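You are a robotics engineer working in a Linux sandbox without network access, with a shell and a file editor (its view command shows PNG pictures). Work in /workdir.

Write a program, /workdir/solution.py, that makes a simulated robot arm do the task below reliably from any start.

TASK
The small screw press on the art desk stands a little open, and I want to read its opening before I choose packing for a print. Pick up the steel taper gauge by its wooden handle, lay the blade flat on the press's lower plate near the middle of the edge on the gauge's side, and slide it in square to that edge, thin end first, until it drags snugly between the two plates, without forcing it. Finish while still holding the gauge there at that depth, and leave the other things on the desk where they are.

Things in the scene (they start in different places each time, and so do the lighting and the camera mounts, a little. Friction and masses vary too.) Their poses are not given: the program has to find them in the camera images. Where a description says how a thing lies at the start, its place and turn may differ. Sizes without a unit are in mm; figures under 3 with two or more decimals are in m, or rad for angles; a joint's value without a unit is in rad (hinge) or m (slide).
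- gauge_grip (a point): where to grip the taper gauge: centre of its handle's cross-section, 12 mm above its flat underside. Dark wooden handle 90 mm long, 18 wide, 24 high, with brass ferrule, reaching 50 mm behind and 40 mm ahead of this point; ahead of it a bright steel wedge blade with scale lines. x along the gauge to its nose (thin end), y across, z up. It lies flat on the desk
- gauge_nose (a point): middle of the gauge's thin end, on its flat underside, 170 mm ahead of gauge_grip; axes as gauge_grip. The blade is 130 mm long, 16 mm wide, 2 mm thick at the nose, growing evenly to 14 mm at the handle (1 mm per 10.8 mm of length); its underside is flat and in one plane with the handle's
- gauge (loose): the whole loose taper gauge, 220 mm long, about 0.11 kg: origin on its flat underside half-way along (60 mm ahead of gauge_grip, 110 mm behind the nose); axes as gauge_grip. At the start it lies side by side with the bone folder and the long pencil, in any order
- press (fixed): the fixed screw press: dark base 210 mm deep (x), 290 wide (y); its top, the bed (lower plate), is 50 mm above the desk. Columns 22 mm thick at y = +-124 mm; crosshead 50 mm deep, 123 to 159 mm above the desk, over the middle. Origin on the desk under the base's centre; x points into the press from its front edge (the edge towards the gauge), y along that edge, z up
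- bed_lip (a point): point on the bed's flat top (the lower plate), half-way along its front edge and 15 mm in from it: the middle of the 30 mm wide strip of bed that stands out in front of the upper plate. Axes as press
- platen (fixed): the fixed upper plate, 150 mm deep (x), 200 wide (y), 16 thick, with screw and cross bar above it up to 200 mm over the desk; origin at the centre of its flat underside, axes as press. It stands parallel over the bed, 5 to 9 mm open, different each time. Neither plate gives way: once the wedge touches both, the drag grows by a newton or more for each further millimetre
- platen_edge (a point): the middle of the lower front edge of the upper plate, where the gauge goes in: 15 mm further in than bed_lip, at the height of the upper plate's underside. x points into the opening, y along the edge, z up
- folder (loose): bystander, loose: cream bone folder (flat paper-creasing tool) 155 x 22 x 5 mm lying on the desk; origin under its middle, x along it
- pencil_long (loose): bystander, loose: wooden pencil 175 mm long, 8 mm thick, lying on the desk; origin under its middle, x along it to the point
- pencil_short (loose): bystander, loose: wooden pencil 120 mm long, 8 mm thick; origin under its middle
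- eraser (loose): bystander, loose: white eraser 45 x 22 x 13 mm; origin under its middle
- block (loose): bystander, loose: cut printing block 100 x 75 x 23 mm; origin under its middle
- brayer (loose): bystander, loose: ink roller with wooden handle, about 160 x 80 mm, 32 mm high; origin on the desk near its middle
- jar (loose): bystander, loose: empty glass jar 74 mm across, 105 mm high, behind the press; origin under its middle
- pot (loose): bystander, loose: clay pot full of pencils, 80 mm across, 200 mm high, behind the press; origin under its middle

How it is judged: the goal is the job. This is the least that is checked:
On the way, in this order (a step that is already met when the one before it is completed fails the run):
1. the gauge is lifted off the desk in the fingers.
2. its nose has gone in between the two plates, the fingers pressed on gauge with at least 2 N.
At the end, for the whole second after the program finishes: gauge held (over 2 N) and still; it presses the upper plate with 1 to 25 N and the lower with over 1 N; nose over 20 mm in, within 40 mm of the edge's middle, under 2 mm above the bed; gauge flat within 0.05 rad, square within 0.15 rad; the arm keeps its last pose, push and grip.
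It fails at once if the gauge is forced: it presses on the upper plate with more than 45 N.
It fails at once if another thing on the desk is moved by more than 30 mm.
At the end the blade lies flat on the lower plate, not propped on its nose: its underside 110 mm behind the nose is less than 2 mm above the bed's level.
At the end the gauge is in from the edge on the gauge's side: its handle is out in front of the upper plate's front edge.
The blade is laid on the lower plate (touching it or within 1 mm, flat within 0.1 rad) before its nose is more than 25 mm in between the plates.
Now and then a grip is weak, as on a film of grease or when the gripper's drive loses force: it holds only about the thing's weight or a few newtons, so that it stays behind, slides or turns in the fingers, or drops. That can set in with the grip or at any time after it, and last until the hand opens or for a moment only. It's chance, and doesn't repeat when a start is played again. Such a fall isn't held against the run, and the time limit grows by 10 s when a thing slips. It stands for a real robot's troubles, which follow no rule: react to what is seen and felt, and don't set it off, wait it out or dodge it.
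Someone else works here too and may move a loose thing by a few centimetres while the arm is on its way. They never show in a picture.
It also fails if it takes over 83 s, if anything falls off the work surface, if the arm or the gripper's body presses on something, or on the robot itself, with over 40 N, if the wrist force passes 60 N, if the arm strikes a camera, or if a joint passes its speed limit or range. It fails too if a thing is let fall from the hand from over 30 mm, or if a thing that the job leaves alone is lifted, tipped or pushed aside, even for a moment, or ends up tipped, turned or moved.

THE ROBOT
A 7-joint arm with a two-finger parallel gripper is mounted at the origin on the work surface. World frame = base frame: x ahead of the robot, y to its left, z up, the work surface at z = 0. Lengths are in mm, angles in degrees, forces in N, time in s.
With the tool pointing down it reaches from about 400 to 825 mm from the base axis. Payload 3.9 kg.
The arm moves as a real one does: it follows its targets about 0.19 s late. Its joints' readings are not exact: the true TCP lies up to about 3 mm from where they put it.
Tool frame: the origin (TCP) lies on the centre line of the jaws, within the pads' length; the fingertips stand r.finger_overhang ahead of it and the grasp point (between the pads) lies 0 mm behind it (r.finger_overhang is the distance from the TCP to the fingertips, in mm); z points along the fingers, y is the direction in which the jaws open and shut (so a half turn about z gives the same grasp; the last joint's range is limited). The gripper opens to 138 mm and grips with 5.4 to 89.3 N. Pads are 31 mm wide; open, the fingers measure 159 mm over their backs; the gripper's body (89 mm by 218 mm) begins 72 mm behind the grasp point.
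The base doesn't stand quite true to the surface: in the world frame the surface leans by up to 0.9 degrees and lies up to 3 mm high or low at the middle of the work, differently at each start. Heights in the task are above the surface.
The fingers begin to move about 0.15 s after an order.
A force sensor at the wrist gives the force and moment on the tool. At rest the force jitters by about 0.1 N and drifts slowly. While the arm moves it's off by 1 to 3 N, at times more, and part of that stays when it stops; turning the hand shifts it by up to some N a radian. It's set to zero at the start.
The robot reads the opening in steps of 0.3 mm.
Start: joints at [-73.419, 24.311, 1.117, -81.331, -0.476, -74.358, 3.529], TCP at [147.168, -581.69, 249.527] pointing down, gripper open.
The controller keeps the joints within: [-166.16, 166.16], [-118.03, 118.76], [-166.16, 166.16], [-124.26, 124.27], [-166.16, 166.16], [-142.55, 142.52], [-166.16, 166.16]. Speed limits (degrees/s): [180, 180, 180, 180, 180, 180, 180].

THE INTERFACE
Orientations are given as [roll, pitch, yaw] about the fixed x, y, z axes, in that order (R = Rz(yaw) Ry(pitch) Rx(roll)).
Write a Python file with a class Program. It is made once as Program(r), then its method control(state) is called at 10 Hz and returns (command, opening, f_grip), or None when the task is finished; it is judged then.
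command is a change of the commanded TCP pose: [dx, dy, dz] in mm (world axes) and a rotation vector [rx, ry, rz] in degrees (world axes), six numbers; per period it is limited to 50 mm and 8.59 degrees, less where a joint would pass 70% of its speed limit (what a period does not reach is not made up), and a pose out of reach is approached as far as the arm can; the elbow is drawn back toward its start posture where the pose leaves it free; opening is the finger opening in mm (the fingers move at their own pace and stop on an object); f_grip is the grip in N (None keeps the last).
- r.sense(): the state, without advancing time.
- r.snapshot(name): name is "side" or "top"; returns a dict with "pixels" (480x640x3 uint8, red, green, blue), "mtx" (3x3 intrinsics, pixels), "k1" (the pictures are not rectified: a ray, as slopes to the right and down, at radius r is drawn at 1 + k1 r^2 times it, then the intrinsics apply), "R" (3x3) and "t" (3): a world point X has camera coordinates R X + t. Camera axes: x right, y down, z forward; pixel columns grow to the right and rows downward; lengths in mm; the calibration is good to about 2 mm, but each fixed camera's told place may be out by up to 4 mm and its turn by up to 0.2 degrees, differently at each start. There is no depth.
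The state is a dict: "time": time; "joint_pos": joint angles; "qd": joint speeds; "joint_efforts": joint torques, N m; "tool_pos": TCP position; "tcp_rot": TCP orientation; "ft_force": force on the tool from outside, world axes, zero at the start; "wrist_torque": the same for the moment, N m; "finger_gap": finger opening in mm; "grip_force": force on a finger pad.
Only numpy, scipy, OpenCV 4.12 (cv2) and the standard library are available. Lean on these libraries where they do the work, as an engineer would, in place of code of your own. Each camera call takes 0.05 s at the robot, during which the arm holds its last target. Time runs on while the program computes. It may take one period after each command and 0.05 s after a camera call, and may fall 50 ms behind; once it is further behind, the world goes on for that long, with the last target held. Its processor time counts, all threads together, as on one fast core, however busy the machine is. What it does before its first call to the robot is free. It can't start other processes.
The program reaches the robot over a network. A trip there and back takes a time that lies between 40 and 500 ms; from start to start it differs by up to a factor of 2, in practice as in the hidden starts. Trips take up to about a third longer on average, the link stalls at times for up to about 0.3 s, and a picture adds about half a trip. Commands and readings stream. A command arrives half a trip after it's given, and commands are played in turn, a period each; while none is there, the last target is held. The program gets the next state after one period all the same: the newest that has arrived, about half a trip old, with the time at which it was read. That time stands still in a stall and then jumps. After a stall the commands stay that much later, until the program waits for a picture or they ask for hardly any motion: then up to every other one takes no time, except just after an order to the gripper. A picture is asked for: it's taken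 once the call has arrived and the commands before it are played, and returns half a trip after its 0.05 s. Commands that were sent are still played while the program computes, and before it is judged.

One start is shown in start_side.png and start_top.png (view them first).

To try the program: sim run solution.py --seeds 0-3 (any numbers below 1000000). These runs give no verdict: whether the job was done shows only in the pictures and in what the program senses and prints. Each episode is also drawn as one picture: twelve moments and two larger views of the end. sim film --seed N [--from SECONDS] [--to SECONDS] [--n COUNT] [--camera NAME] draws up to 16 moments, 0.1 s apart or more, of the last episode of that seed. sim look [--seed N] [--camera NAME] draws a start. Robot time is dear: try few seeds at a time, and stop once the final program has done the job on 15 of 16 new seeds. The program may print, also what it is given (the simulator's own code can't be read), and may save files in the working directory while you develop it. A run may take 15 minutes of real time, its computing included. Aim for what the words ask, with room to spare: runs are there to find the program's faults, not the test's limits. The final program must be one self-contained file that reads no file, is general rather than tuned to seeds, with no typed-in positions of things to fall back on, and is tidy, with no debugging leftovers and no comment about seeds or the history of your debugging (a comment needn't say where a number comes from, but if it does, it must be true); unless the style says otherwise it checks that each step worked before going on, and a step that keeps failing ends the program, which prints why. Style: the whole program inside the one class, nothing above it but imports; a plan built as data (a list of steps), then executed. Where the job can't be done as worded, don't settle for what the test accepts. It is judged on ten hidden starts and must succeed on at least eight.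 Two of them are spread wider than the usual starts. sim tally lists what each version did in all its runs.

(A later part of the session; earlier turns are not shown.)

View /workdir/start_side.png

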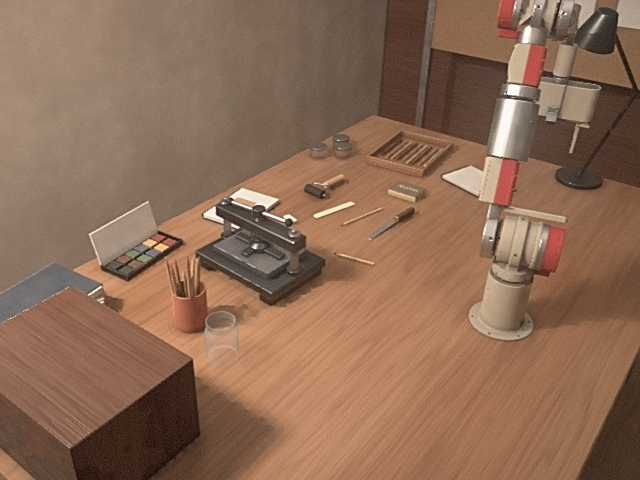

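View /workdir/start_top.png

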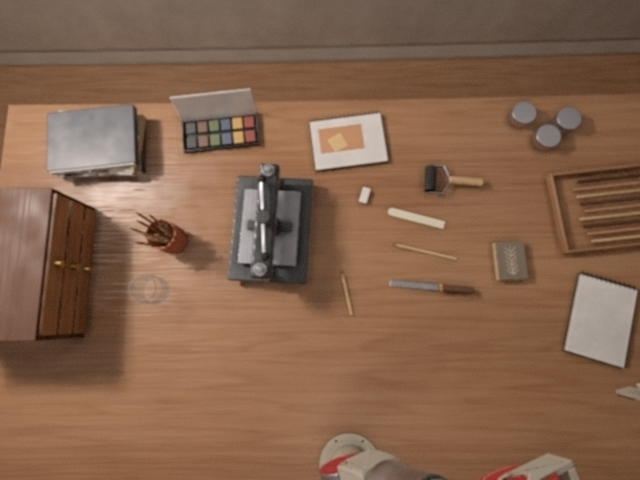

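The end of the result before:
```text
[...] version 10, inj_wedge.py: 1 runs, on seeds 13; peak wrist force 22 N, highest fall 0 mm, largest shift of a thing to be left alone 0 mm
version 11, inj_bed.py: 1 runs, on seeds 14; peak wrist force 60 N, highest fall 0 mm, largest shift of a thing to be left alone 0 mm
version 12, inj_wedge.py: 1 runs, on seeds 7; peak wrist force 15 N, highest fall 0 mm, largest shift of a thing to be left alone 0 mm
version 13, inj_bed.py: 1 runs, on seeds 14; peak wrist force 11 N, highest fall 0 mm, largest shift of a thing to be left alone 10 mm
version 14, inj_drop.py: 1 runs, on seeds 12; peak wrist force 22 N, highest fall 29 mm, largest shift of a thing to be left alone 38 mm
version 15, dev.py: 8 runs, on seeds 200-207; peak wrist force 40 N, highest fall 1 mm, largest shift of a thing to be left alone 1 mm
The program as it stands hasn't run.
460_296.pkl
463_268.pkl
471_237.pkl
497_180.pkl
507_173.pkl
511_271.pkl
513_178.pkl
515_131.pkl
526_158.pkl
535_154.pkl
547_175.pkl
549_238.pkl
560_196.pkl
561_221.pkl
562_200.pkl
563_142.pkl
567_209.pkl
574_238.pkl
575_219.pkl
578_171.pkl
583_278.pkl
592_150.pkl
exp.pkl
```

```bash
cd /workdir && sed -n 303,575p solution.py
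```

```bash
cd /workdir && python3 show.py 563_142 2 14 70 | cut -c1-130
```

```text
        yaw = self.target[3] + self.bearing(self.home) - self.bearing(self.target)
        yield from self.move(self.at_height(self.TRAVEL_HEIGHT))
        yield from self.move(np.r_[self.home, yaw, 0], speed=320)

    def set_down(self):
        """Lays the gauge on the nearest free patch of desk, letting it swivel flat."""
        self.gauge = self.nearest_free_pose()
        spot = self.gauge[:2] + self.GRIP_AHEAD * self.direction(self.gauge[2])[:2]
        yaw = self.target[3] + self.gauge[2] - self.heading()
        level = self.desk_z + self.grip_height
        yield from self.move(np.r_[spot, self.target[2], yaw, 0], speed=100)
        yield from self.move(self.at_height(level + 36), speed=70)
        yield from self.settle()
        self.check_gauge_present()
        self.grip_force, self.zero = 12.0, self.wrench(3)

        def landed(load):
            self.check_gauge_present()
            return load[2] > 4

        if (yield from self.creep(level + 8, 14, landed)) is None:
            yield from self.creep(level - 10, 4.5, landed)

    def withdraw(self):
        """Draws the nose back off the bed and raises it."""
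        self.require(self.time_to_lay_again(), "there is no time to try again")
        goal = self.stand_off_pose()
        yield from self.move(np.r_[goal[:2], self.target[2:]], speed=70)
        yield from self.move(goal, speed=60)
        yield from self.settle()

    def regrip(self):
        """Takes a fresh grip on the handle while the plates hold the blade.

        The hand comes up to its place from behind, so that no joint reverses in the next push.
        """
        self.require(self.depth() > 20, "the plates would not hold the gauge")
        if self.drag_onset is None:
            wedged_at = (self.SHALLOWEST + self.DEEPEST) / 2
        else:
            wedged_at = self.drag_onset + 2
            self.clear_depth = max(self.clear_depth, self.drag_onset - 15)
        slid = self.depth() - wedged_at
        self.opening = 32.0
        yield from self.wait(4)
        if slid > 4:
            goal = self.target - np.r_[(self.depth(self.target[:3]) - wedged_at) * self.inward, 0, 0]
            yield from self.move(goal - np.r_[14 * self.inward, 0, 0], speed=50)
            yield from self.move(goal, speed=10)
        yield from self.settle()
        self.zero = self.wrench(3) - np.r_[self.GAUGE_WEIGHT * self.UP, 0, 0, 0]
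        yield from self.close_fingers()

    # ------------------------------------------------------------------ hand and force

    def close_fingers(self):
        """Grips the handle; returns the state in which the fingers met it."""
        self.opening, self.grip_force = 0.0, self.GRIP_FORCE
        closed = None
        for waited in range(20):
            yield from self.wait(1)
            if closed is None and self.state["finger_gap"] < self.HANDLE_WIDTH + 3:
                closed = self.state
            if closed and waited > 5 and self.state["grip_force"] > 0.8 * self.GRIP_FORCE:
                break
        self.require(closed, f"the fingers stop {self.state['finger_gap']:.0f} mm apart; "
                     "the gauge may be lying on its side", self.Lost)
        self.check_grip()
        return closed

    def check_gauge_present(self):
        self.require(self.state["finger_gap"] > self.HANDLE_WIDTH / 2, "the fingers are empty", self.Lost)

    def check_grip(self):
        gap, force = self.state["finger_gap"], self.state["grip_force"]
        self.check_gauge_present()
        self.require(abs(gap - self.HANDLE_WIDTH) < 3, f"the fingers are {gap:.1f} mm apart")
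        self.require(force > self.GRIP_FORCE / 4, f"the grip is only {force:.1f} N")

    def wrench(self, count):
        return np.mean(list(self.wrenches)[-count:], axis=0)

    def load(self, count=2):
        """Force and moment on the tool since the last zeroing."""
        return self.wrench(count) - self.zero

    def drag(self, count=2):
        return -self.load(count)[:3] @ self.inward

    def net_drag(self, count=2):
        """The drag beyond what sliding on one plate explains."""
        return self.drag(count) - 0.2 * abs(self.load(count)[2])

    def pitch_moment(self, load):
        """The moment at the wrist that would dip the nose."""
        return load[3:] @ np.cross(self.UP, self.inward)

    def edge_moment(self):
        """The same moment, taken about the upper plate's edge."""
        load = self.load(4)
        height = self.SENSOR_ABOVE + self.grip_height - 3
        return self.pitch_moment(load) + ((self.nose_reach - self.depth()) * load[2]
                                          - height * self.drag(4)) / 1000

    def watch_for_slip(self):
        """A hand that goes on after the drag has set in is sliding along the handle."""
        self.check_gauge_present()
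        if self.net_drag(4) < (0.4 if self.pitch_moment(self.load(4)) > 0.1 else 1.2):
            self.drag_onset = None
        elif self.drag_onset is None:
            self.drag_onset = self.depth()
        limit = self.DEEPEST + 14
        if self.drag_onset is not None:
            limit = min(limit, self.drag_onset + 14)
            if self.depth() > self.drag_onset + 4:
                self.check_grip()
        self.require(self.depth() < limit, "the handle slides in the fingers")

    def slide(self, speed):
        """One period along the bed, following its height at a gentle slope."""
        slope = np.clip(0.025 * (self.load()[2] - self.BED_LOAD), -0.05, 0.05)
        advance = self.fresh * speed * self.PERIOD
        return self.steer(self.target + np.r_[advance * (self.inward + slope * self.UP), 0, 0])

    def estimate_pitch(self, early):
        """How far the nose points down, given how much too early it met the bed.

        What the desk's lean can explain counts only as far as the gauge has been turned on
        that lean. The rest, and any change since the first touch, is a turn in the fingers.
        """
        nose = self.state["tool_pos"] + self.nose_reach * self.inward
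        travel = (nose - self.place(self.gauge, [(self.NOSE, 0, 0)])[0, 0])[:2]
        bound = np.radians(0.9) * np.linalg.norm(travel) + 1.5
        if self.first_probe is None:
            self.require(abs(early) < bound + 3, "the gauge has slipped in the fingers")
            self.first_probe = early
        by_lean = np.clip(self.first_probe, -bound, bound)
        lean = by_lean * travel / (travel @ travel + 130.0 ** 2)
        turn = (self.inward - self.direction(self.gauge[2]))[:2]
        return np.degrees(lean @ turn + (early - by_lean) / self.nose_reach)

    # ------------------------------------------------------------------ motion

    def steer(self, target):
        """The command that makes the given hand pose the arm's target."""
        rot = Rotation.from_euler("ZYX", [target[3], target[4], 180], degrees=True)
        command = np.r_[target[:3] - self.sent_pos,
                        (rot * self.sent_rot.inv()).as_rotvec(degrees=True)]
        self.target, self.sent_pos, self.sent_rot = target, target[:3], rot
        return command

    def adopt_measured_pose(self):
        self.sent_pos = np.array(self.state["tool_pos"])
        self.sent_rot = Rotation.from_euler("xyz", self.state["tcp_rot"], degrees=True)

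    def wait(self, periods):
        for _ in range(periods):
            yield np.zeros(6)

    def move(self, goal, speed=180, carrying=False):
        """A move eased at both ends, straight unless too near the base; speed is the mean speed."""
        start, span = self.target, goal - self.target
        seconds = max(np.linalg.norm(span[:3]) / speed, abs(span[3]) / 52)
        keep_out = min(self.INNER_REACH, np.hypot(*start[:2]), np.hypot(*goal[:2]))
        for share in np.linspace(0, 1, int(seconds / self.PERIOD) + 4)[1:]:
            pose = start + span * share ** 2 * (3 - 2 * share)
            pose[:2] *= max(1, keep_out / np.hypot(*pose[:2]))
            yield self.steer(pose)
            if carrying:
                self.check_grip()

    def settle(self):
        """Waits until the commands sent have been played and the hand is at rest."""
        began, anchor = self.state["time"], self.state
        for waited in range(25):
            yield from self.wait(1)
            now = self.state["time"]
            if np.linalg.norm(self.state["tool_pos"] - anchor["tool_pos"]) > 0.8:
                anchor = self.state
            if waited >= 6 and now - began > 0.65 and now - anchor["time"] > 0.25:
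                return

    def arrive(self):
        """Settles after a long move and makes up for any part of it that was lost."""
        for _ in range(4):
            yield from self.settle()
            rot = Rotation.from_euler("xyz", self.state["tcp_rot"], degrees=True)
            miss = np.r_[self.state["tool_pos"] - self.sent_pos,
                         (rot * self.sent_rot.inv()).as_rotvec(degrees=True)]
            if np.all(np.abs(miss) < [3.5, 3.5, 2, 0.5, 0.5, 1.5]):
                return
            goal = self.target
            self.adopt_measured_pose()
            yaw = goal[3] + (self.state["tcp_rot"][2] - goal[3] + 180) % 360 - 180
            self.target = np.r_[self.sent_pos, yaw, self.state["tcp_rot"][1]]
            yield from self.move(goal)
        raise self.Fault("the arm does not reach the pose")

    def creep(self, floor, speed, touching):
        """Descends to the floor height, pausing while no new reading comes in.

        Returns the height at which it touched, or None.
        """
        while self.target[2] > floor:
            z = self.target[2] - self.fresh * speed * self.PERIOD
            yield self.steer(self.at_height(max(z, floor)))
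            if touching(self.load(1)):
                return self.state["tool_pos"][2]
        return None

    # ------------------------------------------------------------------ geometry

    @staticmethod
    def direction(yaw):
        return np.array([np.cos(np.radians(yaw)), np.sin(np.radians(yaw)), 0.0])

    @staticmethod
    def bearing(point):
        return np.degrees(np.arctan2(point[1], point[0]))

    @staticmethod
    def place(poses, points):
        """World coordinates of a model's points for each flat pose."""
        x, y, yaw = np.atleast_2d(poses).T[:, :, None]
        cos, sin = np.cos(np.radians(yaw)), np.sin(np.radians(yaw))
        u, v, z = np.asarray(points, float).T
        return np.stack(np.broadcast_arrays(x + cos * u - sin * v, y + sin * u + cos * v, z), -1)

    @staticmethod
    def lattice(*axes):
        return np.stack(np.meshgrid(*axes, indexing="ij"), axis=-1).reshape(-1, len(axes))

    def at_height(self, z):
        return np.r_[self.target[:2], z, self.target[3:]]

    def heading(self):
        """The yaw of the gauge in the hand."""
        return self.target[3] + (0 if self.facing > 0 else 180)

    def press_pose(self, nose_x, leeway, dip=0.0):
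        """The hand pose that holds the nose above the bed's level, at this x of the press.

        It is on the press's centre line, unless the way in from there passes too near the
        robot's base: then it is as little to the side as will do, within the leeway.
        """
        asides = np.array(sorted(np.linspace(-leeway, leeway, 21), key=abs))
        xs = np.linspace(nose_x - 16, self.DEEPEST - self.PLATEN_EDGE, 8) - self.nose_reach
        ways = self.place(self.press, self.lattice(xs, asides, [0])).reshape(len(xs), -1, 3)
        nearest = np.minimum(np.linalg.norm(ways, axis=-1).min(axis=0), self.INNER_REACH)
        spot = self.place(self.press, [(nose_x - self.nose_reach, asides[nearest.argmax()], 0)])[0, 0]
        z = self.desk_z + self.BED_HEIGHT + self.ABOVE_BED + self.grip_height
        return np.r_[spot[:2], z, self.insert_yaw, self.grip_tilt + self.facing * dip]

    def stand_off_pose(self):
        return self.press_pose(-self.BED_EDGE - self.STAND_OFF, leeway=70)

    def depth(self, tcp=None):
        """How far the nose is in past the upper plate's edge."""
        tcp = self.state["tool_pos"] if tcp is None else tcp
        return (tcp[:2] - self.press[:2]) @ self.inward[:2] + self.nose_reach + self.PLATEN_EDGE

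    def choose_wrist_turns(self, spot):
        """The hand's yaw for the grasp, chosen with that at the press to keep the wrist in range."""
        neutral = (self.state["joint_pos"][6] + self.target[3] - self.bearing(self.target))
        at_press = self.press[:2] - (self.BED_EDGE + self.NOSE) * self.inward[:2]
        options = []
        for halves, turns in self.lattice(np.arange(-4, 4), np.arange(-2, 3)):
            first = self.gauge[2] + 180 * halves
            second = self.press[2] + 180 * (halves % 2) + 360 * turns
            wrist = max(abs(neutral + self.bearing(spot) - first),
                        abs(neutral + self.bearing(at_press) - second))
            if wrist < self.WRIST_RANGE:
                cost = abs(second - first) + 0.3 * abs(first - self.target[3])
```

```text
14.04 hover  z64.0 [-1.58  0.71 -1.04] tilt 0.00 0.04 [-1.03  0.20 -0.72  0.03  0.02  0.00] 41.9 0
14.24 hover  z64.9 [ 0.30  0.01 -0.09] tilt 0.00 -0.00 [-0.88  0.39 -0.30  0.02  0.00  0.00] 41.9 0
14.44 hover  z65.1 [ 0.43 -0.08  0.14] tilt 0.00 -0.00 [-0.66  0.07 -0.34  0.01 -0.01 -0.01] 41.9 0
15.28 straddle z65.3 [ 0.50 -0.11  1.74] tilt 0.00 -0.00 [-0.03 -0.06 -0.07  0.00  0.00  0.00] 41.9 0
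15.48 straddle z65.3 [ 0.47 -0.15 10.27] tilt 0.00 -0.01 [ 0.01  0.03  0.05 -0.00 -0.00  0.00] 41.9 0
15.68 straddle z64.3 [ 0.12  0.05 17.84] tilt 0.00 0.02 [0.05 0.15 0.06 0.02 0.03 0.01] 41.9 0
15.88 straddle z59.1 [ 3.00 -1.00 15.60] tilt 0.00 -0.04 [-0.52  0.18  0.80  0.01  0.01  0.00] 41.9 0
16.08 straddle z50.5 [ 2.75 -0.87 10.03] tilt 0.00 -0.03 [ 0.09  0.62 -0.46 -0.00  0.02  0.01] 41.9 0
16.28 straddle z45.3 [ 1.33 -0.40  7.79] tilt 0.00 -0.01 [-0.14  0.30  0.27 -0.01  0.01  0.01] 41.9 0
16.48 straddle z41.9 [ 0.82 -0.20  7.37] tilt 0.00 -0.01 [ 0.06  0.28  0.49 -0.02  0.01  0.01] 41.9 0
16.68 straddle z38.8 [ 0.61 -0.15  7.25] tilt 0.00 -0.01 [-0.13  0.48  0.09 -0.00  0.00  0.00] 41.9 0
16.88 straddle z35.7 [ 0.53 -0.11  7.19] tilt 0.00 -0.00 [ 0.58 -0.05  0.45 -0.01  0.02  0.00] 41.9 0
17.08 straddle z32.7 [ 0.51 -0.10  7.17] tilt 0.00 -0.00 [ 0.41  0.01  0.21 -0.00  0.01  0.00] 41.9 0
17.28 straddle z29.7 [ 0.49 -0.11  7.15] tilt 0.00 -0.00 [0.35 0.24 0.38 0.00 0.01 0.01] 41.9 0
17.48 straddle z26.7 [ 0.50 -0.10  6.66] tilt 0.00 -0.00 [ 0.29  0.00 -0.32 -0.01  0.01  0.01] 41.9 0
17.68 feel desk z23.7 [ 0.52 -0.09  4.67] tilt 0.00 -0.00 [ 0.42  0.26 -0.06 -0.00  0.01  0.00] 41.9 0
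17.88 feel desk z21.0 [ 0.49 -0.08  3.02] tilt 0.00 -0.00 [ 0.09  0.06 -0.02  0.00  0.01  0.00] 41.9 0
18.08 feel desk z19.6 [ 0.50 -0.12  2.65] tilt 0.00 -0.00 [ 0.28  0.34  0.59 -0.02 -0.00  0.00] 41.9 0
18.28 feel desk z18.6 [ 0.52 -0.09  2.60] tilt 0.00 -0.00 [ 0.12  0.31 -0.01 -0.01  0.01  0.00] 41.9 0
18.48 feel desk z17.6 [ 0.51 -0.12  2.58] tilt 0.00 -0.00 [-0.03  0.08  0.01 -0.01  0.01  0.01] 41.9 0
18.68 feel desk z16.6 [ 0.49 -0.09  2.55] tilt 0.00 -0.00 [ 0.20  0.60  0.05 -0.02  0.01  0.01] 41.9 0
18.88 feel desk z15.5 [ 0.50 -0.12  2.55] tilt 0.00 -0.00 [ 0.17  0.17  0.24 -0.01 -0.00  0.02] 41.9 0
19.08 feel desk z15.1 [ 0.49 -0.11  0.89] tilt 0.00 -0.01 [-0.48  0.76  4.10  0.05 -0.02  0.01] 41.9 2
19.28 feel desk z15.0 [ 0.44 -0.19 -4.06] tilt 0.00 -0.01 [-0.89  1.24  9.95  0.10 -0.11  0.01] 41.9 5
19.48 grasp  z15.0 [ 0.44 -0.16 -4.08] tilt 0.00 -0.02 [-0.56  0.94 10.26  0.07 -0.15  0.00] 41.9 5
19.68 grasp  z15.1 [ 0.47 -0.22 -4.02] tilt 0.00 -0.03 [ 0.67  0.37  8.49 -0.05 -0.36  0.00] 41.9 4
19.88 grasp  z14.9 [ 0.04  1.05 -4.17] tilt 0.00 -0.01 [ 0.58  1.19  9.79 -0.63 -1.09 -0.00] 17.6 82
20.08 lift   z15.0 [-0.04  1.04 -5.64] tilt 0.00 -0.00 [ 2.29 -0.75  5.37 -0.24 -0.61  0.00] 17.6 82
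20.28 lift   z15.1 [ -0.06   1.04 -15.92] tilt 0.00 0.00 [ 3.04 -1.06  3.58 -0.29 -0.70  0.01] 17.6 81
20.48 lift   z16.5 [ -3.78   2.10 -29.31] tilt 0.00 0.15 [ 0.31  0.35 -1.45  0.01  0.01 -0.00] 17.6 80
20.68 lift   z26.5 [ -2.68   0.18 -32.68] tilt 0.00 0.07 [-0.21 -0.12 -1.02  0.00 -0.00  0.01] 17.6 80
20.88 lift   z41.4 [ -0.42  -0.07 -23.56] tilt 0.00 0.04 [ 0.67 -0.12 -1.32 -0.00 -0.01 -0.00] 17.6 80
21.08 lift   z55.3 [ 0.38  0.15 -9.60] tilt 0.00 0.05 [ 0.35 -0.22 -1.35  0.01  0.00 -0.00] 17.6 80
21.28 lift   z63.3 [ 0.60  0.29 -1.64] tilt 0.00 0.06 [ 0.08 -0.20 -1.24  0.00  0.00  0.01] 17.9 24
21.48 lift   z64.8 [ 0.41  0.20 -0.16] tilt 0.00 0.04 [-0.02  0.19 -1.50  0.00 -0.00  0.00] 17.9 24
21.68 carry  z65.0 [0.47 0.04 0.02] tilt -0.00 0.02 [-0.07  0.01 -1.17  0.00 -0.01  0.00] 17.9 24
22.52 carry  z65.2 [ 0.02 -1.45 -0.14] tilt -0.00 -0.01 [ 0.22  0.02 -1.13 -0.00  0.01  0.00] 17.9 24
22.73 carry  z65.2 [-0.56 -3.54 -0.77] tilt -0.00 -0.05 [ 0.65  0.12 -1.48  0.02  0.00  0.00] 17.9 24
22.93 carry  z66.4 [-0.28 -6.14 -0.61] tilt -0.00 -0.13 [-0.51  0.58 -1.05  0.01  0.02  0.01] 17.9 24
23.12 carry  z68.0 [ 1.82 -8.19 -0.16] tilt -0.00 -0.16 [ 0.44 -0.07 -1.72  0.01  0.02  0.00] 17.9 24
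23.32 carry  z69.8 [  2.85 -10.33   0.25] tilt -0.00 -0.26 [-0.27 -0.41 -1.69  0.01  0.02 -0.00] 17.9 24
23.52 carry  z71.0 [  2.41 -11.54  -0.21] tilt -0.00 -0.31 [ 0.25 -0.30 -1.57  0.01  0.01  0.00] 17.9 24
23.73 carry  z72.3 [  2.11 -12.53  -0.56] tilt -0.00 -0.38 [-0.60 -0.91 -1.76  0.00  0.02  0.01] 17.9 24
23.93 carry  z73.8 [  1.89 -13.20  -0.79] tilt -0.00 -0.43 [ 0.01 -1.18 -1.54  0.02  0.02 -0.00] 17.9 24
24.12 carry  z75.5 [  1.74 -13.63  -0.94] tilt -0.00 -0.47 [ 0.17  0.22 -0.83  0.02  0.01  0.01] 17.9 24
24.32 carry  z77.3 [  1.68 -13.83  -0.98] tilt -0.00 -0.50 [-0.07 -0.36  0.21  0.02  0.02 -0.00] 17.9 24
24.52 carry  z79.1 [  1.55 -13.98  -0.93] tilt -0.00 -0.49 [ 0.28  0.25 -0.91  0.04  0.01  0.01] 17.9 24
24.73 carry  z80.8 [ -0.41 -17.59  -0.90] tilt -0.00 -0.36 [ 1.35 -0.15 -1.06  0.05  0.02 -0.01] 17.9 24
24.93 carry  z82.5 [ -1.92 -18.20  -0.77] tilt -0.00 -0.05 [ 0.58 -0.15 -1.33  0.04  0.01 -0.00] 17.9 24
25.12 carry  z84.2 [ -1.52 -17.58  -0.49] tilt -0.00 0.03 [ 1.82  1.37 -2.13  0.03  0.01 -0.01] 17.9 24
25.32 carry  z85.8 [ -1.14 -16.49  -0.12] tilt -0.01 0.12 [ 0.88 -0.06 -0.81  0.03  0.02 -0.00] 17.9 24
25.52 carry  z87.2 [ -0.68 -15.12   0.36] tilt -0.01 0.20 [ 0.76 -0.03 -1.00  0.02  0.02 -0.00] 17.9 24
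25.73 carry  z88.5 [ -0.20 -13.52   0.93] tilt -0.01 0.26 [ 1.36 -0.37 -1.86  0.03  0.01 -0.01] 17.9 24
25.93 carry  z89.4 [ -0.29 -12.90   1.48] tilt -0.01 0.33 [ 0.20  0.63 -1.70 -0.00  0.03 -0.01] 17.9 24
26.12 carry  z89.8 [ 0.88 -8.85  1.92] tilt -0.01 0.38 [ 0.77  0.17 -0.67  0.03  0.02 -0.01] 17.9 24
26.32 carry  z89.2 [-0.02 -6.85  1.31] tilt -0.01 0.36 [ 0.56 -0.70 -0.76  0.03  0.01 -0.00] 17.9 24
26.52 carry  z88.2 [-1.79 -2.26  0.23] tilt -0.01 0.15 [ 1.90  0.61 -1.35  0.02  0.02  0.00] 17.9 24
26.73 carry  z88.9 [-0.78 -0.75  1.02] tilt -0.01 0.09 [ 0.80  0.03 -1.28  0.02  0.02  0.00] 17.9 24
26.93 carry  z89.9 [ 0.50 -0.43  1.94] tilt -0.01 0.08 [ 1.14  0.09 -1.36  0.01  0.03 -0.01] 17.9 24
27.12 carry  z90.2 [ 0.96 -0.37  2.31] tilt -0.01 0.07 [ 1.34  0.76 -1.09  0.01  0.00 -0.01] 17.9 24
27.32 carry  z88.9 [ 0.59 -0.19  1.00] tilt -0.01 0.02 [ 1.09  0.33 -1.36 -0.00  0.03 -0.01] 17.9 24
27.52 carry  z88.3 [ 0.51 -0.13  0.42] tilt -0.01 -0.00 [ 1.35  0.39 -1.12  0.01  0.03 -0.01] 17.9 24
28.37 feel bed z88.2 [ 0.28 -1.61  0.26] tilt 0.05 -0.01 [-67.08   0.16   0.09   0.00   0.05] 17.9 24
28.57 feel bed z88.2 [ -1.04 -11.51   0.26] tilt 0.43 -0.01 [-67.10   0.04   0.08  -0.03   0.08] 17.9 24
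28.77 feel bed z88.2 [ -2.93 -25.42   0.23] tilt 0.99 0.05 [-66.08   0.58   0.03  -0.04  -0.02] 17.9 24
28.97 feel bed z88.3 [ -3.10 -32.89   0.32] tilt 1.56 0.33 [-58.46   0.60   0.02  -0.09   0.32] 17.9 24
29.17 feel bed z88.5 [ -0.59 -29.11   0.56] tilt 1.94 0.75 [-44.42   0.14   0.88  -0.01   0.33] 17.9 24
29.37 feel bed z87.4 [  1.68 -11.46  -0.56] tilt 1.99 1.06 [-25.14   0.56   1.00   0.11   0.21] 17.9 24
29.57 feel bed z86.6 [ 2.53  4.31 -1.30] tilt 1.99 1.54 [-9.40 -1.42 -0.28  0.08 -0.04] 17.9 24
29.77 feel bed z87.1 [ 0.38 -0.29 -0.80] tilt 1.99 2.05 [-14.23  -0.06  -0.25  -0.01   0.26] 17.9 24
29.97 feel bed z87.2 [-1.52 -3.95 -0.74] tilt 1.99 2.05 [-18.11  -0.05   0.19  -0.04   0.02] 17.9 24
30.17 feel bed z87.2 [-2.15 -1.29 -0.69] tilt 1.99 2.00 [-15.56  -0.44   0.22  -0.02   0.24] 17.9 24
30.37 feel bed z88.0 [-1.99 -0.10  0.04] tilt 1.99 2.01 [-14.36  -0.19  -0.20  -0.04   0.28] 17.9 24
30.57 feel bed z89.5 [ 0.34 -0.09  1.56] tilt 1.99 2.00 [-14.05  -0.33  -0.31  -0.06   0.22] 17.9 24
30.77 feel bed z90.4 [ 1.01 -0.12  2.49] tilt 1.99 2.00 [-13.99  -0.09   0.08  -0.04   0.62] 17.9 24
30.97 feel bed z89.2 [ 0.83 -0.10  1.30] tilt 1.99 1.99 [-13.99  -0.41  -0.05   0.00   0.50] 17.9 24
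31.17 feel bed z88.5 [ 0.69 -0.12  0.52] tilt 1.99 1.99 [-14.03  -0.57   0.21   0.06   0.28] 17.9 24
31.37 feel bed z88.2 [ 0.64 -0.10  0.27] tilt 1.99 1.99 [-14.01  -0.47   0.08   0.09   0.06] 17.9 24
31.57 feel bed z88.2 [ 0.66 -0.12  1.16] tilt 1.99 1.99 [-14.03   0.01  -0.06  -0.00  -0.01] 17.9 24
31.77 feel bed z88.2 [ 0.67 -0.12  2.96] tilt 1.99 1.99 [-14.03  -0.04  -0.02   0.00   0.07] 17.9 24
31.97 feel bed z87.6 [ 0.27 -0.08  4.20] tilt 1.99 1.99 [-14.04   0.07   0.22   0.02  -0.42] 17.9 24
32.17 feel bed z86.2 [ 0.44 -0.11  4.53] tilt 1.99 1.99 [-14.05  -0.04  -0.08   0.00   0.15] 17.9 24
32.37 feel bed z84.6 [ 1.02 -0.17  4.73] tilt 1.99 1.99 [-14.04  -0.15  -0.10  -0.04  -0.55] 17.9 24
32.57 feel bed z83.0 [ 1.54 -0.22  4.96] tilt 1.99 1.99 [-14.02   0.55   0.15  -0.07   0.29] 17.9 24
32.77 feel bed z81.4 [ 2.05 -0.28  4.12] tilt 1.99 1.99 [-14.01   0.37   0.06  -0.09   0.07] 17.9 24
32.97 feel bed z79.9 [ 2.53 -0.36  3.42] tilt 1.99 1.99 [-14.02   0.43  -0.19  -0.09  -0.03] 17.9 24
33.17 feel bed z78.6 [ 1.87 -0.23  2.86] tilt 1.99 1.99 [-13.98   0.85  -0.06  -0.13   0.02] 17.9 24
33.37 feel bed z77.2 [ 0.87 -0.14  2.30] tilt 1.99 1.99 [-14.03   0.36  -0.04  -0.15  -0.06] 17.9 24
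33.57 feel bed z76.3 [ 0.61 -0.10  2.17] tilt 1.99 1.99 [-14.02   0.91  -0.09  -0.16  -0.21] 17.9 24
33.77 feel bed z75.5 [ 0.54 -0.10  2.14] tilt 1.99 1.99 [-14.03   1.20  -0.16  -0.21  -0.09] 17.9 24
33.97 feel bed z74.6 [ 0.53 -0.09  2.13] tilt 1.99 1.99 [-14.02   0.79  -0.26  -0.24  -0.33] 17.9 24
34.17 feel bed z73.8 [ 0.51 -0.13  2.11] tilt 1.99 1.99 [-14.07   0.96  -0.19  -0.26  -0.32] 17.9 24
34.37 feel bed z73.0 [ 0.49 -0.08  2.11] tilt 1.99 1.99 [-14.02   0.78  -0.13  -0.24   0.04] 17.9 24
34.57 feel bed z72.2 [ 0.51 -0.13  2.12] tilt 1.99 1.99 [-14.06   0.71  -0.18  -0.20   0.10] 17.9 24
34.77 feel bed z71.4 [ 0.51 -0.11  2.10] tilt 1.99 1.99 [-14.04   0.65  -0.20  -0.18  -0.13] 17.9 24
34.97 feel bed z70.6 [ 0.49 -0.09  2.12] tilt 1.99 1.99 [-14.03   0.79  -0.08  -0.18  -0.20] 17.9 24
35.17 feel bed z69.8 [ 0.50 -0.10  2.12] tilt 1.99 1.99 [-14.04   0.59  -0.12  -0.18  -0.08] 17.9 24
35.37 feel bed z69.0 [ 0.48 -0.11  2.11] tilt 1.99 1.99 [-14.05   0.58   0.11  -0.15  -0.27] 17.9 24
35.57 feel bed z68.2 [ 0.49 -0.08  2.11] tilt 1.99 1.99 [-14.02   0.32  -0.26  -0.13  -0.10] 17.9 24
35.77 feel bed z67.4 [ 0.51 -0.08  2.12] tilt 1.99 1.99 [-14.02   0.31   0.19  -0.09   0.32] 17.9 24
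35.97 feel bed z66.7 [ 0.51 -0.11  2.13] tilt 1.99 1.99 [-14.04   0.09  -0.06  -0.06  -0.14] 17.9 24
36.17 feel bed z65.8 [ 0.49 -0.11  2.11] tilt 1.99 1.99 [-14.05   0.55   0.01  -0.08   0.12] 17.9 24
36.37 feel bed z65.0 [ 0.49 -0.09  2.11] tilt 1.99 1.99 [-14.03   0.38  -0.04  -0.09   0.24] 17.9 24
36.57 feel bed z64.2 [ 0.50 -0.10  2.10] tilt 1.99 1.99 [-14.04   0.33   0.03  -0.07  -0.10] 17.9 24
36.77 feel bed z63.4 [ 0.49 -0.10  2.10] tilt 1.99 1.99 [-14.03  -0.01   0.07  -0.04  -0.19] 17.9 24
36.97 feel bed z62.6 [ 0.50 -0.08  2.09] tilt 1.99 1.99 [-14.02   0.19   0.20  -0.02  -0.20] 17.9 24
37.17 feel bed z61.8 [ 0.49 -0.13  2.10] tilt 1.99 1.99 [-14.07   0.45   0.16  -0.04  -0.11] 17.9 24
37.37 feel bed z61.0 [ 0.50 -0.08  2.11] tilt 1.99 1.99 [-14.02   0.58   0.28  -0.05   0.10] 17.9 24
37.57 feel bed z60.2 [ 0.46 -0.10  2.07] tilt 1.99 1.99 [-14.04   0.35   0.30  -0.06   0.08] 17.9 24
37.77 feel bed z59.4 [ 0.49 -0.12  2.11] tilt 1.99 1.99 [-14.06   0.45  -0.07  -0.10   0.07] 17.9 24
37.97 feel bed z58.6 [ 0.47 -0.09  1.89] tilt 1.99 1.99 [-14.03   0.25  -0.07  -0.09  -0.00] 17.9 24
38.17 withdraw z57.8 [1.19 5.17 1.10] tilt 1.99 1.99 [-0.01 -0.40  0.08  0.02  0.00  0.01] 17.9 24
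38.37 withdraw z57.2 [ 2.86 18.03  0.43] tilt 1.99 1.99 [ 0.11 -0.25 -0.34  0.03 -0.01 -0.00] 17.9 24
38.57 withdraw z56.8 [ 4.66 32.85  0.08] tilt 1.99 1.98 [ 0.08  0.42 -0.00  0.07 -0.02  0.01] 17.9 24
38.77 withdraw z56.1 [ 4.79 40.60 -0.63] tilt 1.99 1.93 [ 1.22  1.05 -1.19  0.18 -0.08  0.01] 17.9 24
38.97 withdraw z55.1 [ 0.39 29.32 -1.59] tilt 1.99 2.00 [-0.69 -0.36 -1.14  0.02  0.04  0.01] 17.9 24
39.17 withdraw z56.4 [ 0.59 11.79 -1.70] tilt 1.91 2.03 [ 0.86 -0.30 -0.09  0.02  0.00  0.01] 17.9 24
39.37 withdraw z56.8 [ 0.36  2.73 -9.84] tilt 1.36 2.02 [ 0.24 -0.41 -0.62  0.01  0.00  0.01] 17.9 24
39.57 withdraw z57.5 [  0.04  -0.12 -20.59] tilt 0.63 1.94 [-0.25 -0.25  0.02  0.02 -0.02  0.01] 17.9 24
39.77 withdraw z60.5 [ -1.81  -1.10 -26.06] tilt 0.08 1.55 [-0.50  0.20 -0.46  0.00  0.04  0.01] 17.9 24
39.97 withdraw z73.2 [ -0.15  -0.49 -14.73] tilt -0.01 0.86 [-0.62 -1.05 -0.55 -0.02  0.00  0.01] 17.9 24
40.17 withdraw z83.8 [ 0.38 -0.38 -4.13] tilt -0.01 0.28 [ 0.38 -1.28  0.83 -0.04  0.02  0.01] 17.9 24
40.37 withdraw z87.6 [ 0.40 -0.19 -0.36] tilt -0.01 0.03 [ 0.10 -0.30  0.09 -0.04  0.01  0.01] 17.9 24
40.57 withdraw z88.0 [ 0.39 -0.09  0.08] tilt -0.01 -0.01 [ 0.11 -0.40 -0.28 -0.04  0.01  0.01] 17.9 24
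40.77 set_down z88.1 [-5.59  5.17  0.18] tilt -0.00 -0.01 [ 0.25 -0.42 -0.24 -0.04  0.01  0.00] 17.9 24
40.97 set_down z88.3 [-11.41  10.47   0.37] tilt 0.00 -0.03 [ 0.15 -0.03 -0.59 -0.05  0.03  0.01] 17.9 24
41.17 set_down z92.2 [-6.03  8.70 10.10] tilt 0.00 -0.14 [-0.08  0.34  0.45 -0.03 -0.00  0.01] 17.9 24
41.37 set_down z92.4 [ 0.40  2.14 23.02] tilt 0.00 -0.14 [ 0.35 -0.50  0.92 -0.09  0.02 -0.00] 17.9 24
41.57 set_down z86.4 [ 0.21  0.63 29.69] tilt 0.00 -0.08 [-0.74 -1.16  0.64 -0.04  0.05  0.01] 17.9 24
41.77 set_down z76.2 [ 5.49 -1.30 25.31] tilt 0.00 -0.00 [ 0.18 -0.74  0.70 -0.04  0.01  0.01] 17.9 24
41.97 set_down z61.8 [ 0.51 -1.23 10.87] tilt 0.00 0.10 [-0.36  0.42 -0.77 -0.02  0.05  0.01] 17.9 24
42.17 set_down z53.4 [ 0.58 -0.46  2.45] tilt 0.00 0.01 [-0.11 -0.65 -0.31 -0.03  0.00  0.02] 17.9 24
42.37 set_down z51.6 [0.94 0.04 0.64] tilt 0.00 -0.07 [ 0.60 -0.29  0.04 -0.04  0.02  0.01] 17.9 24
42.57 set_down z51.3 [ 0.69 -0.04  0.33] tilt 0.00 -0.04 [ 0.28 -0.45 -0.21 -0.04  0.02  0.01] 17.9 24
42.77 set_down z51.1 [ 0.56 -0.09  0.16] tilt 0.00 -0.02 [ 0.40 -0.28 -0.37 -0.05  0.02  0.00] 17.9 24
42.97 set_down z50.9 [ 0.48 -0.10  2.77] tilt 0.00 -0.01 [ 0.01  0.10  0.28 -0.00 -0.00 -0.00] 17.9 24
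43.17 set_down z50.7 [ 0.64 -0.16  5.41] tilt 0.00 -0.00 [ 0.09  0.04 -0.07  0.00  0.01 -0.00] 17.9 12
43.37 set_down z49.6 [ 0.97 -0.27  7.11] tilt 0.00 -0.00 [ 0.03 -0.35 -0.21  0.01 -0.00  0.01] 17.9 12
43.57 set_down z46.6 [ 0.81 -0.19  6.91] tilt 0.00 -0.00 [-0.45 -0.07  0.22  0.02 -0.01  0.02] 17.9 12
43.77 set_down z43.7 [ 0.62 -0.16  6.76] tilt 0.00 -0.00 [-0.54 -0.37  0.32  0.02 -0.01  0.02] 17.9 12
43.97 set_down z40.8 [ 0.52 -0.10  6.71] tilt 0.00 -0.00 [-0.25 -0.08 -0.14  0.01 -0.02  0.01] 17.9 12
44.17 set_down z38.0 [ 0.54 -0.12  6.71] tilt 0.00 -0.00 [-0.07 -0.31  0.41  0.01 -0.01  0.01] 17.9 12
44.37 set_down z35.2 [ 0.52 -0.09  6.70] tilt 0.00 -0.00 [ 0.11 -0.60  0.55  0.02 -0.02  0.01] 17.9 12
44.57 set_down z32.5 [ 0.51 -0.12  6.72] tilt 0.00 -0.00 [-0.82 -0.71  0.39  0.03 -0.01  0.01] 17.9 12
44.77 set_down z29.6 [ 0.51 -0.09  6.71] tilt 0.00 -0.00 [-0.30 -0.28 -0.23  0.02 -0.00  0.01] 17.9 12
44.97 set_down z26.8 [ 0.49 -0.10  4.35] tilt 0.00 -0.00 [-0.62 -0.60  0.25  0.01 -0.00  0.01] 17.9 12
45.17 set_down z24.1 [ 0.42 -0.07  2.53] tilt 0.00 -0.00 [-0.39 -0.60 -0.01  0.01 -0.01  0.02] 17.9 12
45.37 set_down z23.0 [ 0.49 -0.12  2.36] tilt 0.00 -0.00 [-0.49 -0.34  0.31  0.02 -0.02  0.01] 17.9 12
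45.57 set_down z22.6 [ 0.92 -0.21  2.81] tilt 0.00 0.01 [ 0.34 -0.02  3.66 -0.05  0.06 -0.00] 17.9 12
45.77 release z21.7 [0.82 0.11 1.89] tilt 0.00 0.00 [-0.41  0.51  4.54 -0.07  0.08 -0.01] 17.9 12
45.97 release z20.5 [0.76 0.48 0.72] tilt 0.00 -0.01 [ 0.16  0.59  4.38 -0.06  0.06 -0.00] 17.9 12
46.17 release z19.7 [ 0.33 -0.27 -0.07] tilt 0.00 -0.02 [ 0.01 -0.67  2.06  0.03 -0.03  0.02] 40.0 0
46.37 feel desk z19.7 [ 0.03 -0.86  0.38] tilt 0.00 0.01 [-0.42 -0.01  1.47  0.04 -0.01  0.01] 41.9 0
46.57 feel desk z19.7 [ 0.20 -0.64  1.38] tilt 0.00 -0.01 [-0.32 -0.34  1.56  0.02 -0.03  0.01] 41.9 0
46.77 feel desk z19.6 [ 0.25 -0.51  2.34] tilt 0.00 0.00 [-0.56 -0.52  1.69  0.03 -0.02  0.02] 41.9 0
46.97 feel desk z19.4 [ 0.73 -0.68  3.08] tilt 0.00 0.00 [-0.35 -0.63  1.87  0.01 -0.04  0.01] 41.9 0
47.17 feel desk z18.1 [ 0.61 -0.56  2.82] tilt 0.00 0.00 [-0.42 -0.51  2.07  0.03 -0.01  0.01] 41.9 0
47.37 feel desk z16.8 [0.39 0.00 2.49] tilt 0.00 -0.02 [-0.24 -0.10  1.16  0.02 -0.01  0.01] 41.9 0
47.57 feel desk z15.8 [ 0.45 -0.04  2.54] tilt 0.00 -0.01 [-0.19 -0.08  1.41  0.03 -0.01  0.01] 41.9 0
47.77 feel desk z15.0 [ 0.45 -0.22  2.70] tilt 0.00 0.01 [-0.68 -0.48  2.57  0.08  0.02  0.02] 41.9 0
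47.97 feel desk z14.9 [ 0.47 -0.22 -2.29] tilt 0.00 0.02 [-1.04  0.20  8.53  0.12 -0.07  0.02] 41.9 3
48.17 grasp  z14.9 [ 0.42 -0.22 -4.06] tilt 0.00 0.02 [-1.30  0.32 11.66  0.14 -0.11  0.01] 41.9 5
48.37 grasp  z14.9 [ 0.43 -0.22 -4.05] tilt 0.00 0.02 [-1.02  0.29 11.42  0.12 -0.15  0.02] 41.9 5
48.57 grasp  z14.9 [ 1.53 -0.58 -4.04] tilt 0.00 0.07 [ 3.98 -2.07  5.35 -0.17 -0.45  0.02] 33.0 0
48.77 grasp  z15.0 [-0.36  0.16 -3.96] tilt 0.00 0.07 [ 1.06 -0.79  2.73 -0.02 -0.11  0.01] 17.6 80
48.97 grasp  z15.1 [-1.97  0.52 -3.82] tilt 0.00 0.06 [ 0.02 -0.49 -0.46  0.00 -0.04  0.01] 17.9 18
49.17 grasp  z17.2 [-1.35  0.43 -1.70] tilt 0.00 0.04 [-0.32 -0.43  0.08  0.03 -0.03  0.01] 17.9 18
49.37 grasp  z18.2 [-0.82  0.81 -0.70] tilt 0.00 0.01 [-0.24  0.12  0.26  0.04 -0.03  0.01] 17.9 18
49.57 grasp  z18.5 [-0.69  0.82 -0.43] tilt 0.00 0.01 [-0.28 -0.09  0.19  0.01 -0.02  0.01] 17.9 18
49.77 grasp  z18.6 [-0.79  0.52 -0.38] tilt 0.00 0.01 [-0.36 -0.41  0.00  0.01 -0.02  0.01] 17.9 18
49.97 grasp  z19.1 [0.23 0.07 0.13] tilt 0.00 0.01 [-0.02  0.02  0.05  0.01 -0.04  0.01] 17.9 18
50.17 release z19.2 [ 0.36 -0.05  0.23] tilt 0.00 0.01 [-0.17 -0.22 -0.05  0.01 -0.01 -0.00] 17.9 18
50.37 release z19.2 [0.40 0.02 0.23] tilt 0.00 -0.01 [-0.27 -0.08  0.00  0.01 -0.02  0.00] 17.9 18
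50.57 release z19.4 [ 0.66 -0.10  0.44] tilt 0.00 -0.01 [-0.36 -0.34  1.99  0.01 -0.01  0.01] 27.2 0
50.77 release z19.4 [ 0.70 -0.02  0.44] tilt 0.00 -0.02 [-0.63  0.03  1.37  0.03 -0.00  0.00] 41.9 0
50.97 grasp  z19.4 [ 0.75 -0.10  0.46] tilt 0.00 -0.01 [-0.50 -0.16  1.34  0.01 -0.01  0.00] 41.9 0
51.17 grasp  z19.4 [ 0.72 -0.08  0.42] tilt 0.00 -0.01 [-0.46  0.11  1.74  0.01 -0.00  0.00] 41.9 0
51.37 grasp  z19.4 [ 0.57 -0.27  0.48] tilt 0.00 -0.01 [-0.51  0.26  1.59  0.03 -0.04 -0.00] 17.6 80
51.57 grasp  z19.4 [ 0.62 -0.29  0.48] tilt 0.00 -0.02 [-0.33  0.27  1.93  0.06 -0.02  0.02] 17.9 11
51.77 grasp  z19.4 [ 0.60 -0.35  0.50] tilt 0.00 -0.02 [-0.28  0.39  1.95  0.06 -0.02  0.02] 17.9 7
51.97 grasp  z19.4 [ 0.61 -0.31  0.49] tilt 0.00 -0.02 [-0.31  0.34  1.80  0.06 -0.02  0.02] 17.9 7
52.17 grasp  z19.4 [ 0.58 -0.31  0.49] tilt 0.00 -0.02 [-0.29  0.33  2.01  0.07 -0.03  0.02] 17.9 7
52.37 grasp  z19.4 [ 0.72 -0.15  0.44] tilt 0.00 -0.03 [-0.76 -0.29  1.88 -0.06  0.05  0.01] 17.9 7
52.57 grasp  z19.3 [ 0.80 -0.06  0.41] tilt 0.00 -0.02 [-0.36 -0.07  1.69 -0.00  0.04 -0.01] 17.9 7
52.77 grasp  z19.4 [ 0.82 -0.07  0.43] tilt 0.00 -0.02 [-0.64 -0.09  1.61 -0.00  0.04 -0.00] 17.9 7
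52.97 release z19.4 [ 0.80 -0.10  0.42] tilt 0.00 -0.01 [-0.47 -0.20  1.59 -0.00  0.03 -0.00] 17.9 7
53.17 release z19.4 [ 0.82 -0.07  0.43] tilt 0.00 -0.01 [-0.50 -0.05  1.66 -0.00  0.04 -0.01] 17.9 7
53.37 release z19.3 [ 1.10 -0.16  0.39] tilt 0.00 -0.02 [-0.34 -0.17  1.35  0.02 -0.01  0.01] 40.0 0
53.57 grasp  z19.4 [ 1.17 -0.12  0.42] tilt 0.00 -0.02 [-0.14 -0.21  1.53  0.03 -0.02  0.01] 41.9 0
53.77 grasp  z19.3 [ 1.11 -0.15  0.39] tilt 0.00 -0.02 [-0.14 -0.26  1.44  0.02 -0.00  0.01] 41.9 0
53.97 grasp  z19.4 [ 1.16 -0.13  0.42] tilt 0.00 -0.02 [-0.09 -0.33  1.33  0.02 -0.00  0.01] 32.6 0
54.17 grasp  z19.4 [ 1.03 -0.11  0.44] tilt 0.00 -0.01 [-0.09 -0.18  2.38  0.09 -0.00 -0.00] 17.6 80
54.37 lift   z19.4 [ 1.04 -0.09 -4.79] tilt 0.00 -0.01 [-0.09 -0.17  2.13  0.08 -0.00 -0.00] 17.6 80
54.57 lift   z19.4 [  1.03  -0.13 -17.27] tilt 0.00 -0.01 [-0.06 -0.10  1.41  0.06 -0.02  0.01] 17.6 80
54.77 lift   z22.3 [  0.46   0.07 -29.32] tilt 0.00 -0.02 [ 0.30 -0.02 -0.28 -0.00 -0.04  0.01] 17.6 80
54.97 lift   z31.3 [ -4.02   1.34 -32.88] tilt 0.00 -0.02 [-0.29  0.41 -0.15  0.03  0.02  0.00] 17.6 80
55.17 lift   z46.7 [ -1.06   0.56 -22.70] tilt 0.00 -0.03 [-0.76  0.38  0.91  0.02 -0.01  0.01] 17.6 80
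55.37 lift   z60.3 [ 0.67  0.11 -9.11] tilt 0.00 -0.05 [-0.63  0.36  0.21  0.01 -0.00  0.00] 17.6 80
55.57 lift   z67.8 [ 0.80  0.26 -1.60] tilt 0.00 -0.05 [-0.14 -0.25 -0.15  0.02 -0.01  0.01] 17.6 80
55.77 lift   z69.2 [ 0.61  0.45 -0.21] tilt 0.00 -0.04 [-0.49 -0.22 -0.21  0.01 -0.03  0.00] 17.6 80
55.97 carry  z69.5 [ 2.49 -1.24 -3.52] tilt -0.00 -0.03 [-0.56 -0.36  0.05  0.01 -0.02  0.02] 17.6 80
56.81 carry  z69.7 [ 10.59  -9.05 -19.11] tilt -0.01 0.02 [-0.09 -0.12  0.09  0.01 -0.00  0.02] 17.6 80
57.01 carry  z73.5 [ 12.08 -11.42 -18.93] tilt -0.01 0.12 [-0.35 -0.85 -1.72 -0.04 -0.00  0.00] 17.6 80
57.21 carry  z87.8 [ 9.27 -6.51 -4.61] tilt -0.01 0.12 [-1.20 -0.90  0.39  0.03  0.01  0.01] 17.6 80
57.41 carry  z93.9 [ 3.65 -2.20  1.51] tilt -0.01 0.08 [ 0.07 -0.11  0.51  0.03  0.02  0.01] 17.6 80
57.61 carry  z93.1 [ 1.22 -1.00  0.73] tilt -0.01 0.03 [-0.50  0.27  0.13 -0.01  0.01  0.01] 17.6 80
57.81 carry  z92.8 [ 0.67 -0.80  0.41] tilt -0.01 0.03 [-0.07  0.05  0.43 -0.01  0.01  0.00] 17.6 80
58.01 carry  z92.7 [1.12 0.70 0.34] tilt -0.01 -0.03 [-0.12  0.67  0.22  0.03 -0.01 -0.00] 17.6 80
58.21 carry  z92.9 [0.89 0.11 0.54] tilt -0.01 -0.01 [-0.21 -0.22  0.78 -0.00  0.00  0.00] 17.6 80
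59.05 feel bed z93.0 [-0.15 -1.39  0.64] tilt 0.03 -0.01 [-74.98   0.03  -0.12   0.00  -0.00] 17.6 80
59.25 feel bed z93.1 [ -1.44 -11.03   0.67] tilt 0.35 -0.02 [-74.99   0.11  -0.04  -0.03  -0.04] 17.6 80
59.45 feel bed z93.1 [ -3.21 -25.24   0.73] tilt 0.85 0.03 [-74.09   0.24  -0.30  -0.05   0.15] 17.6 80
59.65 feel bed z93.3 [ -2.85 -33.53   0.86] tilt 1.39 0.13 [-65.95  -0.33  -0.12  -0.09   0.98] 17.6 80
59.85 feel bed z91.2 [ -3.19 -33.10  -1.19] tilt 1.81 0.63 [-52.55   0.37  -0.81  -0.14   1.48] 17.6 80
60.05 feel bed z91.0 [ -2.40 -22.57  -1.38] tilt 1.99 1.18 [-36.69   0.16  -0.22  -0.13  -0.12] 17.6 80
60.25 feel bed z92.2 [-0.58 -8.93 -0.23] tilt 1.99 1.65 [-22.93  -0.56  -1.07  -0.10   0.42] 17.6 80
60.45 feel bed z92.6 [0.70 0.06 0.21] tilt 1.99 1.91 [-13.85  -0.09  -0.18  -0.15  -0.58] 17.6 80
60.65 feel bed z92.7 [1.34 3.48 0.29] tilt 1.99 1.97 [-10.38   0.16  -0.80  -0.22   0.16] 17.6 80
60.85 feel bed z92.8 [ 0.30 -0.62  0.40] tilt 1.99 2.03 [-14.58   0.59  -0.42  -0.18  -0.06] 17.6 80
61.05 feel bed z93.0 [-0.57 -3.98  0.57] tilt 1.99 2.08 [-18.03  -0.02   0.05  -0.08   0.77] 17.6 80
61.25 feel bed z92.9 [-0.16 -1.99  0.46] tilt 1.99 2.04 [-16.00  -0.06  -0.42  -0.05   0.10] 17.6 80
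61.45 feel bed z92.9 [-0.07 -0.83  0.53] tilt 1.99 2.02 [-14.83  -0.15  -0.41  -0.09   0.16] 17.6 80
61.65 feel bed z92.9 [-0.05 -0.12  0.55] tilt 1.99 2.00 [-14.13  -0.05  -0.31  -0.12   0.01] 17.6 80
61.85 feel bed z93.0 [-0.11  0.03  0.58] tilt 1.99 1.99 [-13.98  -0.11  -0.55  -0.12   0.00] 17.6 80
62.05 feel bed z93.0 [-0.18 -0.01  1.50] tilt 1.99 1.99 [-14.04  -0.07  -0.04  -0.01  -0.04] 17.6 80
62.25 feel bed z93.0 [-0.27 -0.02  3.34] tilt 1.99 1.98 [-14.06   0.05  -0.17  -0.01   0.13] 17.6 80
62.45 feel bed z93.0 [-0.22 -0.02  5.09] tilt 1.99 1.98 [-14.05  -0.11   0.03  -0.01   0.22] 17.6 80
62.65 feel bed z91.0 [ 0.55 -0.10  4.94] tilt 1.99 1.98 [-14.03   0.26  -0.01   0.00  -0.18] 17.6 80
62.85 feel bed z89.3 [ 1.32 -0.21  4.98] tilt 1.99 1.99 [-14.04  -0.39   0.12   0.02  -0.04] 17.6 80
63.05 feel bed z87.8 [ 2.25 -0.32  5.34] tilt 1.99 1.99 [-14.02  -0.12   0.51   0.07   0.01] 17.6 80
63.25 feel bed z86.4 [ 3.08 -0.42  4.62] tilt 1.99 1.99 [-14.01  -0.01   0.11   0.08  -0.56] 17.6 80
63.45 feel bed z83.8 [ 1.29 -0.21  2.78] tilt 1.99 1.99 [-14.03   0.54  -0.06  -0.02   0.19] 17.6 80
63.65 feel bed z82.5 [ 0.75 -0.12  2.27] tilt 1.99 1.98 [-14.02  -0.32   0.13  -0.02   0.11] 17.6 80
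63.85 feel bed z81.5 [ 0.59 -0.12  2.16] tilt 1.99 1.99 [-14.04   0.13   0.10   0.03  -0.14] 17.6 80
64.05 feel bed z80.7 [ 0.52 -0.10  2.13] tilt 1.99 1.99 [-14.03  -0.08   0.03   0.03  -0.15] 17.6 80
64.25 feel bed z79.9 [ 0.51 -0.12  2.11] tilt 1.99 1.99 [-14.05   0.03   0.12   0.04  -0.18] 17.6 80
64.45 feel bed z79.1 [ 0.48 -0.10  2.09] tilt 1.99 1.99 [-14.03  -0.18   0.16   0.03  -0.11] 17.6 80
64.65 feel bed z78.3 [ 0.48 -0.08  2.10] tilt 1.99 1.98 [-14.01  -0.15   0.38   0.04  -0.02] 17.6 80
64.85 feel bed z77.5 [ 0.48 -0.12  2.10] tilt 1.99 1.99 [-14.05  -0.04  -0.04   0.05   0.17] 17.6 80
65.05 feel bed z76.7 [ 0.49 -0.13  2.10] tilt 1.99 1.99 [-14.06  -0.03   0.29   0.04   0.28] 17.6 80
65.25 feel bed z75.9 [ 0.48 -0.10  2.09] tilt 1.99 1.99 [-14.04  -0.16   0.21   0.06   0.25] 17.6 80
65.45 feel bed z75.1 [ 0.49 -0.12  2.11] tilt 1.99 1.99 [-14.05   0.02   0.37   0.07   0.08] 17.6 80
65.65 feel bed z74.3 [ 0.49 -0.09  2.11] tilt 1.99 1.98 [-14.02   0.07   0.35   0.06  -0.18] 17.6 80
65.85 feel bed z73.5 [ 0.48 -0.11  2.10] tilt 1.99 1.99 [-14.05  -0.11   0.20   0.06   0.22] 17.6 80
66.05 feel bed z72.7 [ 0.50 -0.11  2.12] tilt 1.99 1.99 [-14.04   0.17  -0.25   0.02   0.20] 17.6 80
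66.25 feel bed z71.9 [ 0.49 -0.12  2.11] tilt 1.99 1.99 [-14.06   0.40   0.22  -0.02   0.18] 17.6 80
66.45 feel bed z71.1 [ 0.50 -0.11  2.12] tilt 1.99 1.98 [-14.04   0.42   0.24  -0.02   0.13] 17.6 80
66.65 feel bed z70.3 [ 0.48 -0.09  2.11] tilt 1.99 1.99 [-14.03   0.19   0.10  -0.04   0.36] 17.6 80
66.85 feel bed z69.5 [ 0.49 -0.11  2.09] tilt 1.99 1.99 [-14.05  -0.04  -0.07  -0.04   0.14] 17.6 80
67.05 feel bed z68.7 [ 0.48 -0.13  2.11] tilt 1.99 1.99 [-14.06  -0.14  -0.00   0.00  -0.06] 17.6 80
67.25 feel bed z67.9 [ 0.49 -0.10  2.10] tilt 1.99 1.98 [-14.03   0.07   0.07   0.01  -0.42] 17.6 80
67.45 feel bed z67.1 [ 0.51 -0.12  2.11] tilt 1.99 1.99 [-14.05   0.03  -0.11  -0.03  -0.08] 17.6 80
67.65 feel bed z66.3 [ 0.47 -0.11  2.11] tilt 1.99 1.99 [-14.05   0.10   0.02  -0.06  -0.06] 17.6 80
```

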